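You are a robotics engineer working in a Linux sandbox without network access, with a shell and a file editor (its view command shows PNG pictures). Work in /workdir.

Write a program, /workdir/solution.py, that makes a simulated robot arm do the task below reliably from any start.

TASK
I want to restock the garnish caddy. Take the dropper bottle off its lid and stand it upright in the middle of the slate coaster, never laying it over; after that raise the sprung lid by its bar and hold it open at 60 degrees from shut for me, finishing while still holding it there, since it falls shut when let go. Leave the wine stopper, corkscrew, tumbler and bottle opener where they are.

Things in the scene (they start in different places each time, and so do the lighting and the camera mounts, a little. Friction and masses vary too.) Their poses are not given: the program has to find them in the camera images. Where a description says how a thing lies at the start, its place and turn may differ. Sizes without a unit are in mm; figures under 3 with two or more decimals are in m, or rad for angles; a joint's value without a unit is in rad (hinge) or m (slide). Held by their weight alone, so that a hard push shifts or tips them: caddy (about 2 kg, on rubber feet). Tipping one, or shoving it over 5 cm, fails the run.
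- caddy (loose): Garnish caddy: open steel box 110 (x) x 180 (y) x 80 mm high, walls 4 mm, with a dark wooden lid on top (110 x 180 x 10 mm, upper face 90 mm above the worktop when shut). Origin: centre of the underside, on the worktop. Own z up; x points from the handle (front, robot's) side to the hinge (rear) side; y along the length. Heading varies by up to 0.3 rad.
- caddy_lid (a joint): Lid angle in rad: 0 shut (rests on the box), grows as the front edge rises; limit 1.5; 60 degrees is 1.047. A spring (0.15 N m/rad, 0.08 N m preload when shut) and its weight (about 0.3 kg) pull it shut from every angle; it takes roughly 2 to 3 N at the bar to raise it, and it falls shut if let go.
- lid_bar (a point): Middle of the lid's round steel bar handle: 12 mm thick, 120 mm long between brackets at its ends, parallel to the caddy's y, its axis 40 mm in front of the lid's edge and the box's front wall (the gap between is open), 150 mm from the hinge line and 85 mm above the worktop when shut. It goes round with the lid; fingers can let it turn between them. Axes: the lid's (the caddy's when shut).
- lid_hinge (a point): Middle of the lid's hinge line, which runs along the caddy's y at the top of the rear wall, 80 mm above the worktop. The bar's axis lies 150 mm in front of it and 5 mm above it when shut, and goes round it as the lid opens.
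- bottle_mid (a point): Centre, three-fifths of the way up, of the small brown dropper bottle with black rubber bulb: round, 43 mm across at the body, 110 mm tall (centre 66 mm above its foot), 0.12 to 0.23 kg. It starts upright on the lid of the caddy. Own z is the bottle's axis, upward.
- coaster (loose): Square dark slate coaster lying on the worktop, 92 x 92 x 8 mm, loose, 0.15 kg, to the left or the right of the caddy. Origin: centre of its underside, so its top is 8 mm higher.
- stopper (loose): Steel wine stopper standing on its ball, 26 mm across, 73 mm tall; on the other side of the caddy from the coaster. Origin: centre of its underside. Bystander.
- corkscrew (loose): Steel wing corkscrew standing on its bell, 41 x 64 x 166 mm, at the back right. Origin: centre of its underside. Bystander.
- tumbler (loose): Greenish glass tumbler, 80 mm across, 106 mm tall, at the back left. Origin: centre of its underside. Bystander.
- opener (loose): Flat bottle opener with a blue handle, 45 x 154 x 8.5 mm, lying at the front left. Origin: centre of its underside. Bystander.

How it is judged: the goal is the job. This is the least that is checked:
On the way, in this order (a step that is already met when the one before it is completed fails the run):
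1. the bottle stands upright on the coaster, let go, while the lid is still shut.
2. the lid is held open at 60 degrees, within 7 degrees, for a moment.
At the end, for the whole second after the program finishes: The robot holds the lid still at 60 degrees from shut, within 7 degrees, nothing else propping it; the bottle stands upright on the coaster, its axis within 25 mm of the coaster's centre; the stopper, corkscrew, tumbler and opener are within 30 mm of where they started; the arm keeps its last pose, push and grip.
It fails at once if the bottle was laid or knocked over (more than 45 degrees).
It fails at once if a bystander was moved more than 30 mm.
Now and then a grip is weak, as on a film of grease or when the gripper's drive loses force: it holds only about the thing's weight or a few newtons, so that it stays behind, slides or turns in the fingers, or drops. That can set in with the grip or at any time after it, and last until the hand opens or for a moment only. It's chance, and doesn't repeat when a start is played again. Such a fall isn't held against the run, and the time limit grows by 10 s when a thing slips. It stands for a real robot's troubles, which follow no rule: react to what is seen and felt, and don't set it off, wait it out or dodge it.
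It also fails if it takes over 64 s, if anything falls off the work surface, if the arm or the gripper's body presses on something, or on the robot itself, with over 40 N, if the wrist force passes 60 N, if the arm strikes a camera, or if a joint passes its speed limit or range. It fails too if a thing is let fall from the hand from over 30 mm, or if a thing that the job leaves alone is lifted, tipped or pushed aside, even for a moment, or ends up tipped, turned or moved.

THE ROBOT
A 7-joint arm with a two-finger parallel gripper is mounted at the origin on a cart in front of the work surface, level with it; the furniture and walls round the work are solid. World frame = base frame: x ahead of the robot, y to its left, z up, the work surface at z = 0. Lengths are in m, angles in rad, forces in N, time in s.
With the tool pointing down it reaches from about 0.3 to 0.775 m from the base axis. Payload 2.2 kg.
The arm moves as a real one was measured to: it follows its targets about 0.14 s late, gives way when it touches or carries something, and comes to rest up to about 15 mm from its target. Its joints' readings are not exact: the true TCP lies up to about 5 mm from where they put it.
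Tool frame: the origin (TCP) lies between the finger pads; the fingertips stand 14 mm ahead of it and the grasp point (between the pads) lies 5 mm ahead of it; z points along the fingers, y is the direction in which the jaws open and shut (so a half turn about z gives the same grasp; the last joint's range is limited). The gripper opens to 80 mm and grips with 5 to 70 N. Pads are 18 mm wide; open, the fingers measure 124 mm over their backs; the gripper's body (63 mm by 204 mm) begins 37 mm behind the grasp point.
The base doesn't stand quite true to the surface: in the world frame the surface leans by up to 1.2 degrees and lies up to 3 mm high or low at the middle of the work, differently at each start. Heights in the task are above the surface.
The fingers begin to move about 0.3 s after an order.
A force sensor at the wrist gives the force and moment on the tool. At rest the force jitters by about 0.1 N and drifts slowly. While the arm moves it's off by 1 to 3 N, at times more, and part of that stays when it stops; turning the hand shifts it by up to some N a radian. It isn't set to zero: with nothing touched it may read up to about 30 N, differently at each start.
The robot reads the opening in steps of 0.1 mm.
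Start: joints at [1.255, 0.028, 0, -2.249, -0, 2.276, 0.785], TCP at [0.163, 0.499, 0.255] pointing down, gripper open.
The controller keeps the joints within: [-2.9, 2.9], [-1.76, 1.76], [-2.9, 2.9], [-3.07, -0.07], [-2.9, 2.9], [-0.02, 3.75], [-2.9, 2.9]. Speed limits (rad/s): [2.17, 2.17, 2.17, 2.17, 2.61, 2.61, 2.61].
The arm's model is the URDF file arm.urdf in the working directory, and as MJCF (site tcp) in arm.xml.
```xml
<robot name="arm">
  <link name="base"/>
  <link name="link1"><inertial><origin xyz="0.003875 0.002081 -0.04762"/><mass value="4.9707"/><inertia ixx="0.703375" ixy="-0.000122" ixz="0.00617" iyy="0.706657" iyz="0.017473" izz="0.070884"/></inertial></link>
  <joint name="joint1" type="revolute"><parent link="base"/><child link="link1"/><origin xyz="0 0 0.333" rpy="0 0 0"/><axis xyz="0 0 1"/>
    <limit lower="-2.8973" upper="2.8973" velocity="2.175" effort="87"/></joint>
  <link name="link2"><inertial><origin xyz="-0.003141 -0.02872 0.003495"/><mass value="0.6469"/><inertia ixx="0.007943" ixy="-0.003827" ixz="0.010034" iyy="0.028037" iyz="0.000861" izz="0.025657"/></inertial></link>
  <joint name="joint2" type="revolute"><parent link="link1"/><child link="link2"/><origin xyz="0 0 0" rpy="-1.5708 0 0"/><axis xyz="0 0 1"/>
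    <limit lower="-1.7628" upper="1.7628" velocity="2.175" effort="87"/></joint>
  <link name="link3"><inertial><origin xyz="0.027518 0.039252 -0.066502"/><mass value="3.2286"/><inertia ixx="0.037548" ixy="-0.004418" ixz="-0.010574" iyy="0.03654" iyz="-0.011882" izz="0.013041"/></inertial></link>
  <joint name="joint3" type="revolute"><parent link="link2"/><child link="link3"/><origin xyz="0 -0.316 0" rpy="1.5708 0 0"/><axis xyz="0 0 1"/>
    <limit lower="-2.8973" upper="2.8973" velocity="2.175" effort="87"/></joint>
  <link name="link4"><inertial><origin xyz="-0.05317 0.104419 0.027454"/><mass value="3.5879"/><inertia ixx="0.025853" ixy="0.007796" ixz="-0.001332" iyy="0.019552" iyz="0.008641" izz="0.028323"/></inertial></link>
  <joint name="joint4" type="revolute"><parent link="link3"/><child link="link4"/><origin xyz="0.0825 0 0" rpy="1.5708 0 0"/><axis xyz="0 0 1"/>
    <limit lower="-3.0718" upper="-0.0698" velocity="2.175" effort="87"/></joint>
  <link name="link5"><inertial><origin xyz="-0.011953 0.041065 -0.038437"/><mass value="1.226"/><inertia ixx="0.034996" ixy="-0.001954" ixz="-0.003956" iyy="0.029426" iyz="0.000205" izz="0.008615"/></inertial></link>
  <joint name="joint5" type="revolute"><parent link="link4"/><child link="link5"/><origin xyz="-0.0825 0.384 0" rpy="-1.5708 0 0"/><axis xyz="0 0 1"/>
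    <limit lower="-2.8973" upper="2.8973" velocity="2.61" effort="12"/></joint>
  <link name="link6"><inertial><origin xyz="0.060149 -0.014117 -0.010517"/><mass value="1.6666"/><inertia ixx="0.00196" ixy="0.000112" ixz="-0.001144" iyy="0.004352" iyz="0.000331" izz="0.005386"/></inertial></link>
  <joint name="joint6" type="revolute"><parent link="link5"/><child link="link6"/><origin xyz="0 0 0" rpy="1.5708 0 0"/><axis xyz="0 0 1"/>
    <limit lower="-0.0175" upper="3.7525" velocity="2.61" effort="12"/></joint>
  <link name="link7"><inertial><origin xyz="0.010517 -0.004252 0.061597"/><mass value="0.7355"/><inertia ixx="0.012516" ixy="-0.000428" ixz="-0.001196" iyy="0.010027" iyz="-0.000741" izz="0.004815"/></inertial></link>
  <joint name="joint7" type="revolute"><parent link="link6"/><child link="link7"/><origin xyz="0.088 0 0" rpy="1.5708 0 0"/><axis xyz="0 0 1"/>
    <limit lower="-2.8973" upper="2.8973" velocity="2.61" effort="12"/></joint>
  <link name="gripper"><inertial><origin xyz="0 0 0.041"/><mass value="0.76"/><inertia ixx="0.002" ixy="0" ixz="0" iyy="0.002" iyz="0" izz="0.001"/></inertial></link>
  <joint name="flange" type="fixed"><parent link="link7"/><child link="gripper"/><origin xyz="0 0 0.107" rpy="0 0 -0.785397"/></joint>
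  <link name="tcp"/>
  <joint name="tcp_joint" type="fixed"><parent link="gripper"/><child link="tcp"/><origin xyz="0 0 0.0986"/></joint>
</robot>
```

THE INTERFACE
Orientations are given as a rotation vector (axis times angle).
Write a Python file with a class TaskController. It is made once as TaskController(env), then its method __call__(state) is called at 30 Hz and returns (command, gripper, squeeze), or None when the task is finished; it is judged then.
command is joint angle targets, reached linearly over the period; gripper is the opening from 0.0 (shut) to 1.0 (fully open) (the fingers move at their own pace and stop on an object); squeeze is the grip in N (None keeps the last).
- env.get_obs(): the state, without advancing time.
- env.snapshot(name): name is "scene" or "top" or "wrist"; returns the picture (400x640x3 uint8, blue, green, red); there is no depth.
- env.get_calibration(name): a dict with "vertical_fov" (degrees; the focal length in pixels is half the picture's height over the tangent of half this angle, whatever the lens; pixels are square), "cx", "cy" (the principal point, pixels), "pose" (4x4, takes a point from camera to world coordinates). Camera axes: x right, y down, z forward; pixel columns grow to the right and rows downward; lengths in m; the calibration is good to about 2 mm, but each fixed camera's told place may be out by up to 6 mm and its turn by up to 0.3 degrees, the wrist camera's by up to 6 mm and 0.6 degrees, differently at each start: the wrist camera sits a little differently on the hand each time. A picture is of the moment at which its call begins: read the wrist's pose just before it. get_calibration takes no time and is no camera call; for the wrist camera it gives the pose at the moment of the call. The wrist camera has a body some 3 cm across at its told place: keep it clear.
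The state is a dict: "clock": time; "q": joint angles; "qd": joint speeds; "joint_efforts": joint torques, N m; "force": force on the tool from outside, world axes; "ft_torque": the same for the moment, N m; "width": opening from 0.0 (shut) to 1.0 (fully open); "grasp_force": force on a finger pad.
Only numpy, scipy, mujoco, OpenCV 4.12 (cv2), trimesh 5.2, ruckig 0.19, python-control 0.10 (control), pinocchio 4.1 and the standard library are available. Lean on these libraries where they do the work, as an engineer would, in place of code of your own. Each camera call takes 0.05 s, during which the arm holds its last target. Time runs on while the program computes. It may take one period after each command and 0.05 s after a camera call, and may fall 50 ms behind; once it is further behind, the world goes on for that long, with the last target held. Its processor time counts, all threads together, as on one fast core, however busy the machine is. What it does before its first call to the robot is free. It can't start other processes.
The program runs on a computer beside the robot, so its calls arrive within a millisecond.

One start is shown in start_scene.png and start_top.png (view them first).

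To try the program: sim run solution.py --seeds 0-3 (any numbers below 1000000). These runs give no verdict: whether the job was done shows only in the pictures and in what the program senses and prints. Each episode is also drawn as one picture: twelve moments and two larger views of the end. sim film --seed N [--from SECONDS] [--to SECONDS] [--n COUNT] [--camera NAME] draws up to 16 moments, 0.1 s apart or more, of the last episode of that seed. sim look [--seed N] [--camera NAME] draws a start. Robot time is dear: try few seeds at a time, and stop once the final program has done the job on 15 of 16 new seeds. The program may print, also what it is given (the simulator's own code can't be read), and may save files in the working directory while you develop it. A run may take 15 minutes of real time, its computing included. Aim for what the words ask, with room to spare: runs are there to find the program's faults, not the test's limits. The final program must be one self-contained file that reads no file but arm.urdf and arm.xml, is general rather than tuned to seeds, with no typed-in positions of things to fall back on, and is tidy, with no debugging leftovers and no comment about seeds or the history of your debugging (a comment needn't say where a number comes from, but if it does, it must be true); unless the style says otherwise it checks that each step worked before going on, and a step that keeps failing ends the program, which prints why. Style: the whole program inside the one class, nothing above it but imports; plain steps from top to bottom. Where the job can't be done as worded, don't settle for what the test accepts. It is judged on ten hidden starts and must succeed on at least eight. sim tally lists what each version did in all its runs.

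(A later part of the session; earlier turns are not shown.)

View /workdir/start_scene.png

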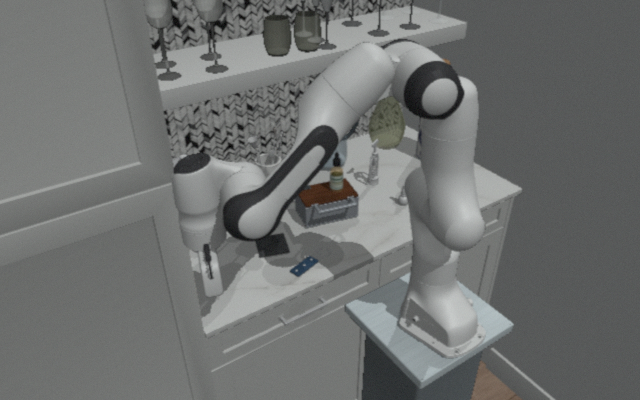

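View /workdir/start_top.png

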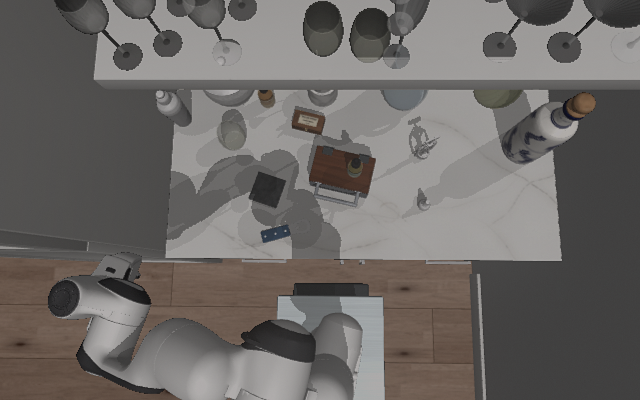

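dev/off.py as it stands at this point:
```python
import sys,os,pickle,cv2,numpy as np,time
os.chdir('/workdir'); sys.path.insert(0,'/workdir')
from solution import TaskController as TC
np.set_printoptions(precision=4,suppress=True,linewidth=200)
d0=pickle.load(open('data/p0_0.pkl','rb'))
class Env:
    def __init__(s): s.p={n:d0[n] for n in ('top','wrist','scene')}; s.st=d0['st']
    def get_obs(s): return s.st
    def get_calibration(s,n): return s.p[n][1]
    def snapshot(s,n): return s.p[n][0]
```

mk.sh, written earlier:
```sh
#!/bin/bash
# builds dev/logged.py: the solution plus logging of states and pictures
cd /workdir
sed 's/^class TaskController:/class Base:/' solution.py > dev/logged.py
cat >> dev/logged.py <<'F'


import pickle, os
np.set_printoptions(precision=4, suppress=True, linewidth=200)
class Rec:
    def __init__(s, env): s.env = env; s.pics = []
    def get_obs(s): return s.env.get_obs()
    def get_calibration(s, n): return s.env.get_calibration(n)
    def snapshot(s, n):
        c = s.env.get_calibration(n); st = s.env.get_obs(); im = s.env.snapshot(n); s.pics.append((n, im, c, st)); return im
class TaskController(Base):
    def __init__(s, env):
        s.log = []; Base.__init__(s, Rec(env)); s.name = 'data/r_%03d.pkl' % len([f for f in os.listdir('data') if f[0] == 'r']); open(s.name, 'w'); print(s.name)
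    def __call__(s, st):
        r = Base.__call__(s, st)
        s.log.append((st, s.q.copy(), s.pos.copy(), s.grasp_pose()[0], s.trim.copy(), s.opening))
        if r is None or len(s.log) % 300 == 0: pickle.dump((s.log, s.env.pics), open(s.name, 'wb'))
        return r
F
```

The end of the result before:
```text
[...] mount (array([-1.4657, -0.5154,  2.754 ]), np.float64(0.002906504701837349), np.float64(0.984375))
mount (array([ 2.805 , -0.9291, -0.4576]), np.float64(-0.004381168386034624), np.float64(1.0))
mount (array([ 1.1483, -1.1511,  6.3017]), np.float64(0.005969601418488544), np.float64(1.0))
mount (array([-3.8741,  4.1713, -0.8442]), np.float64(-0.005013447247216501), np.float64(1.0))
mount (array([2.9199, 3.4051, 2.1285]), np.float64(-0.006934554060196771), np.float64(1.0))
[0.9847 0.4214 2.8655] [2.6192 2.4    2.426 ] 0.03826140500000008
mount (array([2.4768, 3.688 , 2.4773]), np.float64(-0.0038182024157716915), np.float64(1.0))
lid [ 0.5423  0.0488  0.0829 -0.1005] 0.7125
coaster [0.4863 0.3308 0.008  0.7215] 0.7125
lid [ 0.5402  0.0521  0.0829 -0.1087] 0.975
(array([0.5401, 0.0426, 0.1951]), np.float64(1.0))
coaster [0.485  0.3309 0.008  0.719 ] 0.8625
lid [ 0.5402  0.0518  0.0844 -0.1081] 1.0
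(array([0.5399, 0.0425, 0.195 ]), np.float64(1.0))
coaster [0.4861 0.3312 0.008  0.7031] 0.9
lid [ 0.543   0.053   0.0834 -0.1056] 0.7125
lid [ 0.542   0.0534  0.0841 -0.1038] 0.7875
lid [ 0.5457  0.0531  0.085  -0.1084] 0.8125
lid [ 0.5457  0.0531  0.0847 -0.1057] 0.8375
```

```bash
cd /workdir; dev/mk.sh; sim run dev/logged.py --seeds 1-2
```

```text
seed 1: ran (36.75 s)
  peaks (forces smoothed over 0.04 s; joint_speed as a share of its limit): {'wrist_N': 7.45, 'joint_speed': 0.7}
  printed:
    data/r_001.pkl
    mount (array([2.4571, 3.6711, 2.4746]), np.float64(-0.0033755705439740785), np.float64(1.0))
    coaster [0.4863 0.3313 0.008  0.7257] 1.0
    lid [ 0.541   0.0521  0.0827 -0.1082] 0.875
    cap [0.5402 0.0429 0.1969] 1.0 [0.534  0.0437 0.3419]
    grip 0.02415304347826087 29.979259371757507
    cap [0.4838 0.3289 0.117 ] 1.0 [0.4842 0.3319 0.2692]
    lid [ 0.5427  0.0508  0.0819 -0.1064] 0.6875
    bar 0.0004452173913043478 [ 0.7045  0.041  -1.826 ]
    lid [ 0.5422  0.0508  0.0836 -0.1079] 0.775
    bar 0.011353043478260869 [-3.2248 -0.2422  1.5764]
    end [-0.0021  0.0006  0.0053] [-2.6586 -0.6141 -2.2635] 0.011464347826086956
    Done: the bottle is on the coaster and the lid is held open.
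seed 2: ran (37.08 s)
  peaks (forces smoothed over 0.04 s; joint_speed as a share of its limit): {'wrist_N': 7.56, 'joint_speed': 0.48}
  printed:
    data/r_000.pkl
    mount (array([ 4.8105, -1.4549,  0.8989]), np.float64(0.007425722429759744), np.float64(1.0))
    coaster [ 0.5351 -0.2419  0.008   0.1287] 1.0
    lid [ 0.5466  0.0519  0.0845 -0.129 ] 0.9375
    cap [0.5322 0.0714 0.1986] 1.0 [0.5247 0.0673 0.3435]
    grip 0.02415304347826087 29.974398170015775
    lost 10.4167
    cap [0.5323 0.0708 0.1987] 1.0 [0.5318 0.0705 0.3761]
    grip 0.024264347826086958 29.921383537875954
    cap [ 0.5309 -0.2402  0.1125] 1.0 [ 0.5323 -0.2412  0.2664]
    lid [ 0.5481  0.0513  0.0854 -0.1323] 0.9125
    bar 0.011464347826086956 [-3.8895 -0.0405  1.7641]
    end [-0.0037 -0.0015  0.0073] [-2.3527 -0.5885 -2.3   ] 0.011464347826086956
    Done: the bottle is on the coaster and the lid is held open.
seed 1 drawn, picture: /workdir/pics/film_4_1.png
seed 2 drawn, picture: /workdir/pics/film_4_2.png
2 run
```

View /workdir/pics/film_4_1.png

```bash
cd /workdir; cat > dev/plot.py <<'E'
import sys,pickle,numpy as np,cv2
import matplotlib; matplotlib.use('Agg'); import matplotlib.pyplot as plt
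l,p=pickle.load(open('/workdir/data/r_%03d.pkl'%int(sys.argv[1]),'rb'))
a,b=(float(sys.argv[2]),float(sys.argv[3])) if len(sys.argv)>2 else (0,99)
F0=l[0][0]['force']; l=[x for x in l if a<=x[0]['clock']<=b]
g=lambda k:np.array([x[0][k] for x in l]); T=g('clock'); h=lambda i:np.array([x[i] for x in l])
fig,ax=plt.subplots(6,1,figsize=(18,13),sharex=True)
ax[0].plot(T,h(3));ax[1].plot(T[5:],(h(3)[5:]-h(2)[:-5])*1e3);ax[1].set_ylim(-15,15);ax[2].plot(T,h(4)[:,:3]*1e3);ax[3].plot(T,g('force')-F0);ax[4].plot(T,g('width')*80,T,h(5)*1e3,T,g('grasp_force'));ax[5].plot(T,g('q'))
for x,n in zip(ax,'pos err trim force width q'.split()): x.grid(); x.set_ylabel(n)
plt.tight_layout();plt.savefig('/workdir/m2.png')
w=[x[1].copy() for x in p[1:]]
for im,x in zip(w,p[1:]): cv2.putText(im,'%.1f'%x[3]['clock'],(5,20),0,.7,(0,255,255),2)
w+=[w[0]*0]*(-len(w)%3)
cv2.imwrite('/workdir/m.png',np.vstack([np.hstack(w[i:i+3]) for i in range(0,len(w),3)]))
E
python3 dev/plot.py 1
```

View /workdir/m.png

View /workdir/m2.png

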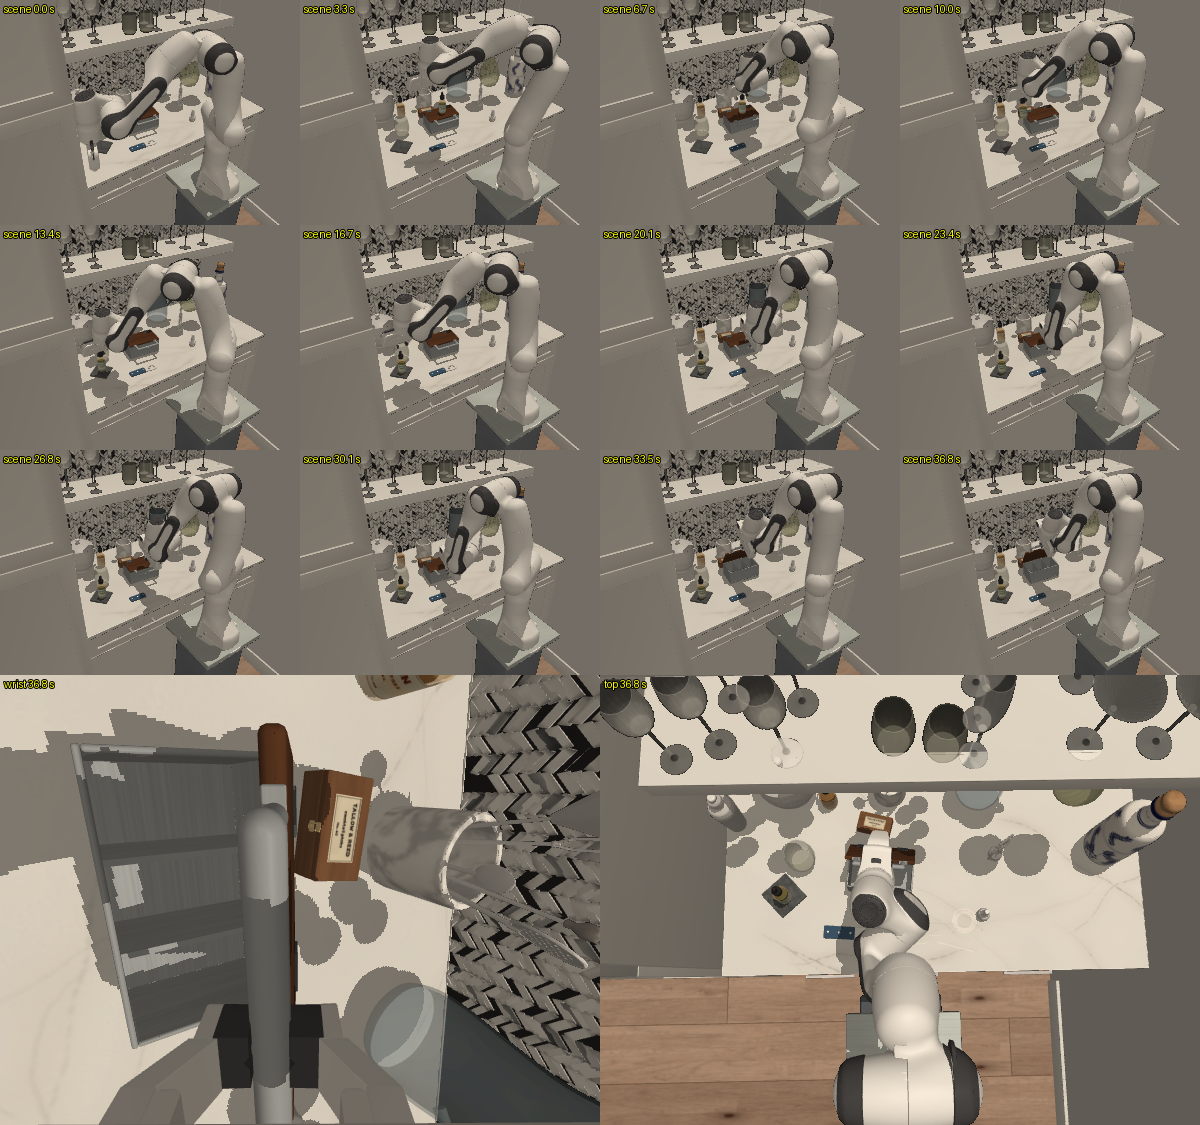

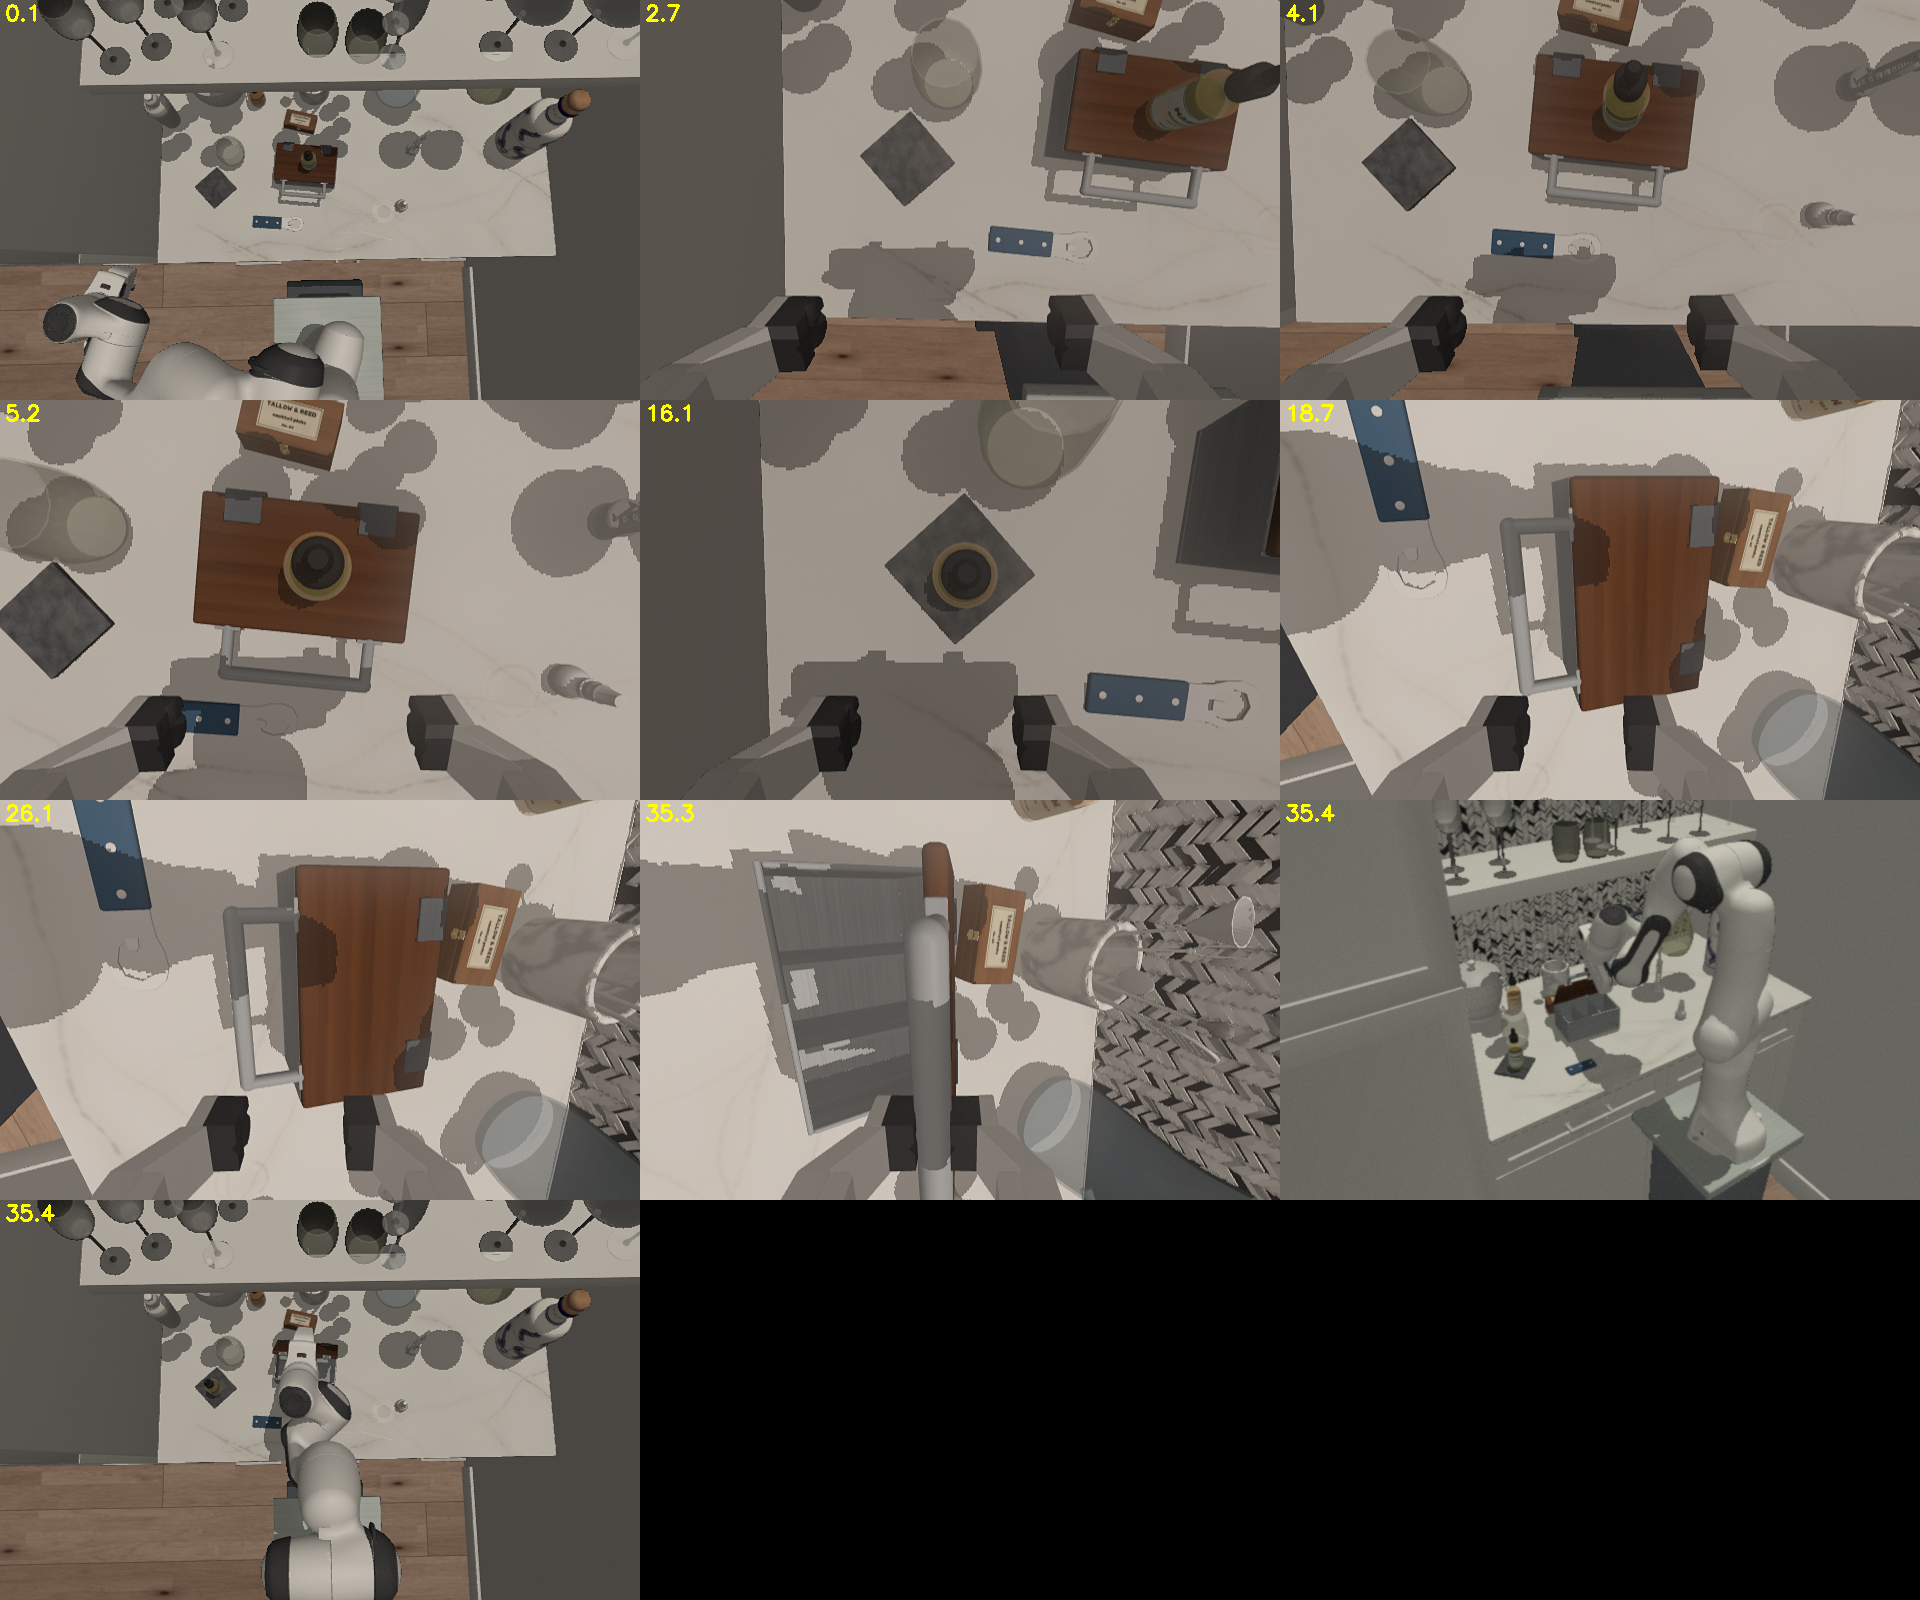

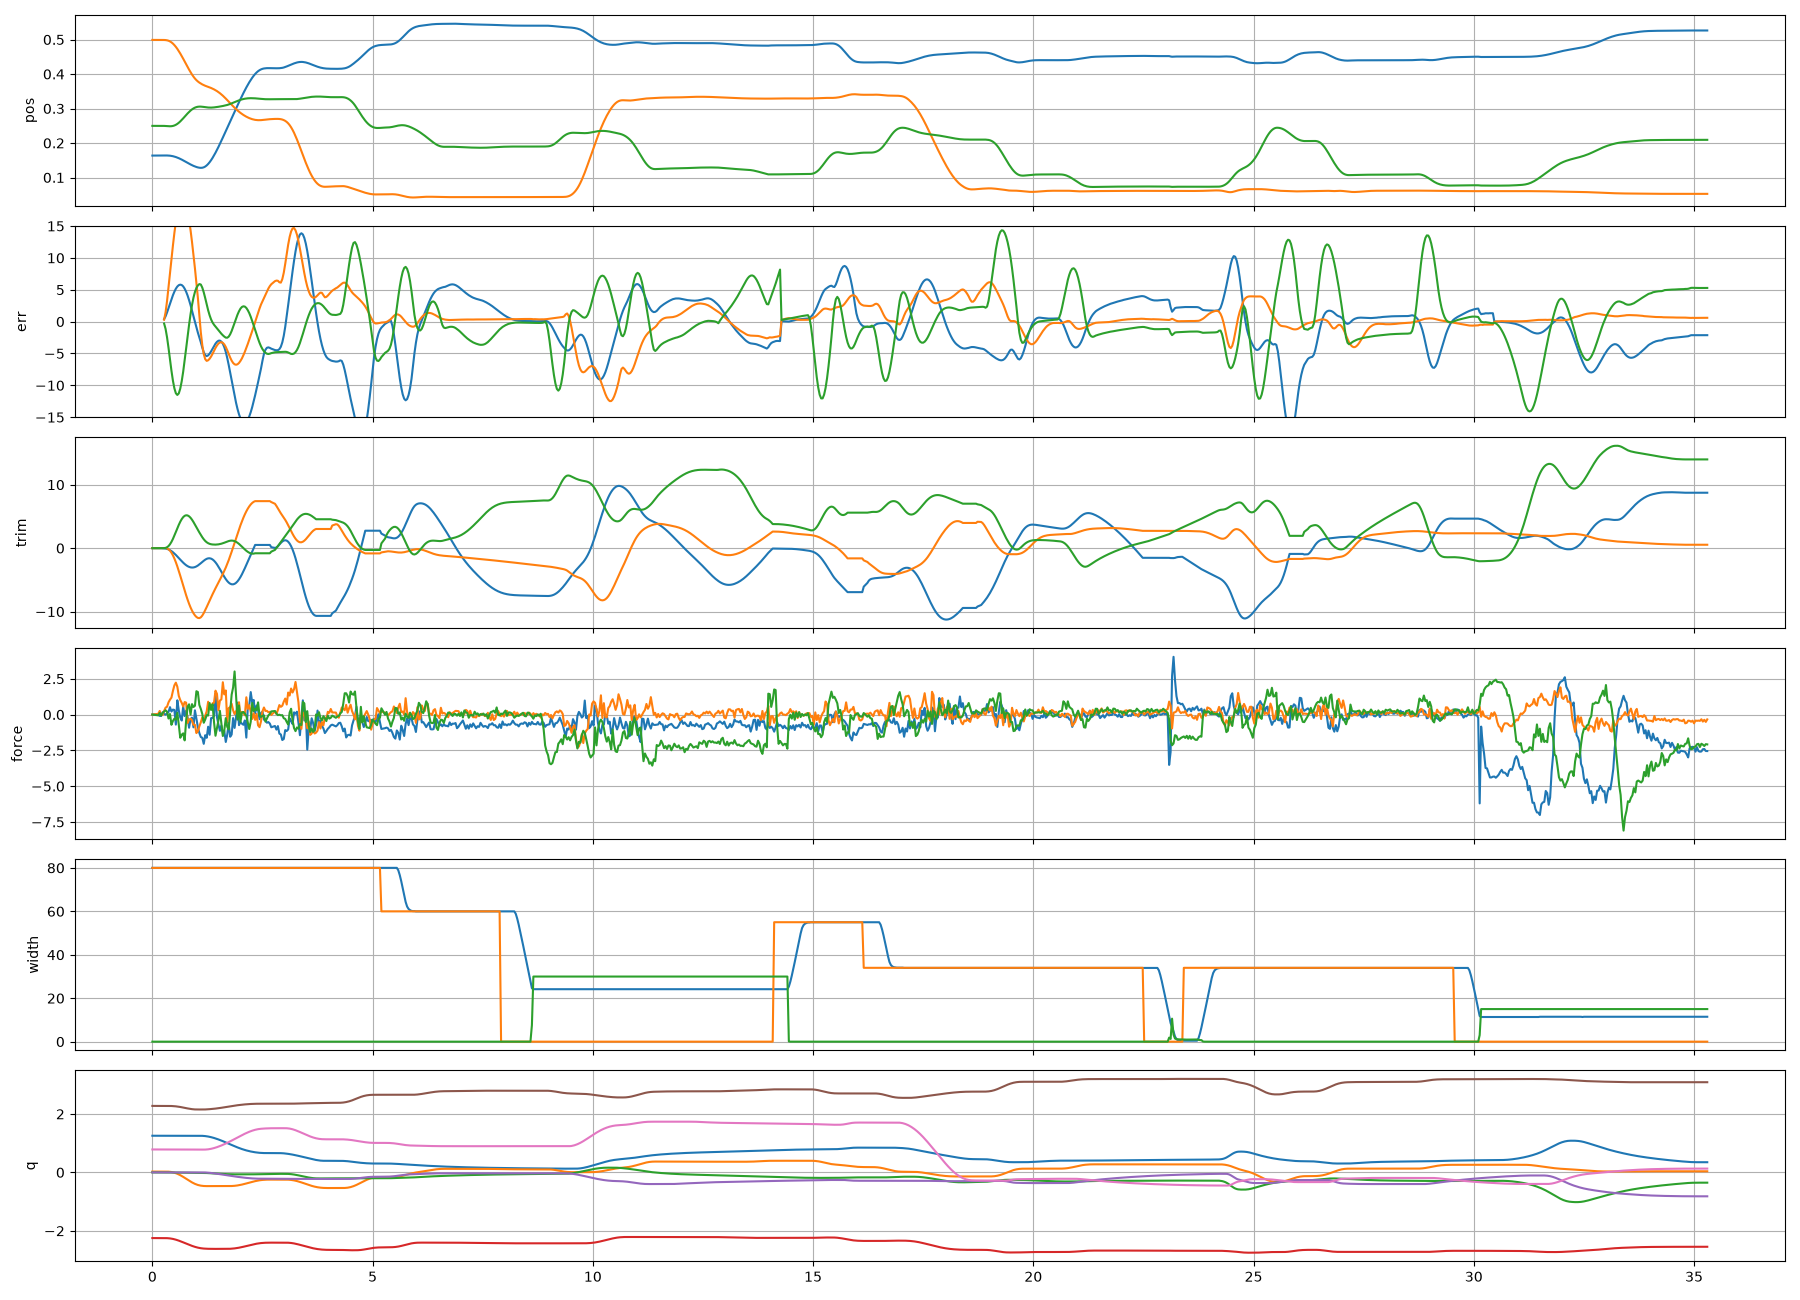

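```bash
cd /workdir; python3 dev/plot.py 0 7 14; cat > dev/ident.py <<'E'
from off import *
import mujoco
m=mujoco.MjModel.from_xml_path('arm.xml');d=mujoco.MjData(m)
rows=[]
for k in (0,1):
    l,p=pickle.load(open('data/r_%03d.pkl'%k,'rb')); print(p[0][2]['vertical_fov'],p[0][2]['cx'],p[0][2]['cy'],p[0][2]['pose'][:3,3])
    T=np.array([x[0]['clock'] for x in l]);Q=np.array([x[0]['q'] for x in l]);V=np.array([x[0]['qd'] for x in l]);E=np.array([x[0]['joint_efforts'] for x in l]);U=np.array([x[1] for x in l])
    rows.append((T,Q,V,E,U))
for delay in (0,.017,.033,.05,.067,.1):
    A=[];b=[]
    for T,Q,V,E,U in rows:
        Ud=np.array([np.interp(T-delay,T+1/30,U[:,j]) for j in range(7)]).T
        for i in range(10,600):
            d.qpos[:]=Q[i];d.qvel[:]=0;mujoco.mj_forward(m,d);J=np.zeros((6,7));mujoco.mj_jacSite(m,d,J[:3],J[3:],0)
            e=Ud[i]-Q[i];Jp,Jr=J[:3],J[3:]
            A.append(np.c_[np.diag(e),Jp.T@Jp@e,Jr.T@Jr@e,-np.diag(V[i]),-Jp.T@Jp@V[i],-Jr.T@Jr@V[i],np.eye(7)]);b.append(E[i]-d.qfrc_bias)
    A=np.vstack(A);b=np.concatenate(b);x=np.linalg.lstsq(A,b,rcond=None)[0];print(delay,np.std(A@x-b),np.std(b),x.round(1))
E
cd dev; python3 ident.py
```

View /workdir/m2.png

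View /workdir/m.png

```text
66.23074440581513 319.4799222020754 200.94455181209986 [0.19   0.564  0.3343]
66.23074440581513 319.4799222020754 200.94455181209986 [0.19   0.564  0.3343]
0 0.1937183921898952 1.196384176685639 [ 41.5  34.9  45.6  18.6  34.8  27.8  10.1 281.8  12.5   6.7   6.2   7.1   4.3   3.9   3.6   1.2  29.4   2.   -0.2  -0.2  -0.2   0.    0.    0.   -0. ]
0.017 0.17343187994485634 1.196384176685639 [ 40.8  38.8  48.6  20.3  35.2  33.2  10.5 318.8  12.4   5.9   6.8   6.7   4.8   3.4   4.    1.1  29.4   1.7  -0.2  -0.   -0.3   0.    0.   -0.   -0. ]
0.033 0.19051257394937965 1.196384176685639 [ 39.7  43.3  51.1  21.8  35.3  38.4  10.8 351.   11.9   5.2   7.3   6.2   5.3   2.9   4.2   1.   28.1   1.5  -0.3   0.1  -0.3  -0.    0.   -0.   -0. ]
0.05 0.24117101332811092 1.196384176685639 [ 38.7  48.5  52.8  23.   35.3  42.4  10.9 372.9  11.4   4.4   7.8   5.4   5.4   2.2   4.1   0.8  24.4   1.3  -0.3   0.3  -0.3  -0.    0.   -0.   -0. ]
0.067 0.31962647575947495 1.196384176685639 [ 37.9  53.5  53.4  23.6  35.1  44.5  10.7 381.   11.3   3.7   8.    4.4   5.3   1.6   3.6   0.6  19.1   1.1  -0.3   0.4  -0.3  -0.    0.   -0.   -0. ]
0.1 0.47139964751410557 1.196384176685639 [ 37.7  57.6  51.4  22.9  34.6  41.9  10.1 360.4  11.9   2.2   7.    2.3   4.2   0.3   1.9   0.1   6.5   0.8  -0.3   0.4  -0.3   0.    0.    0.   -0. ]
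```

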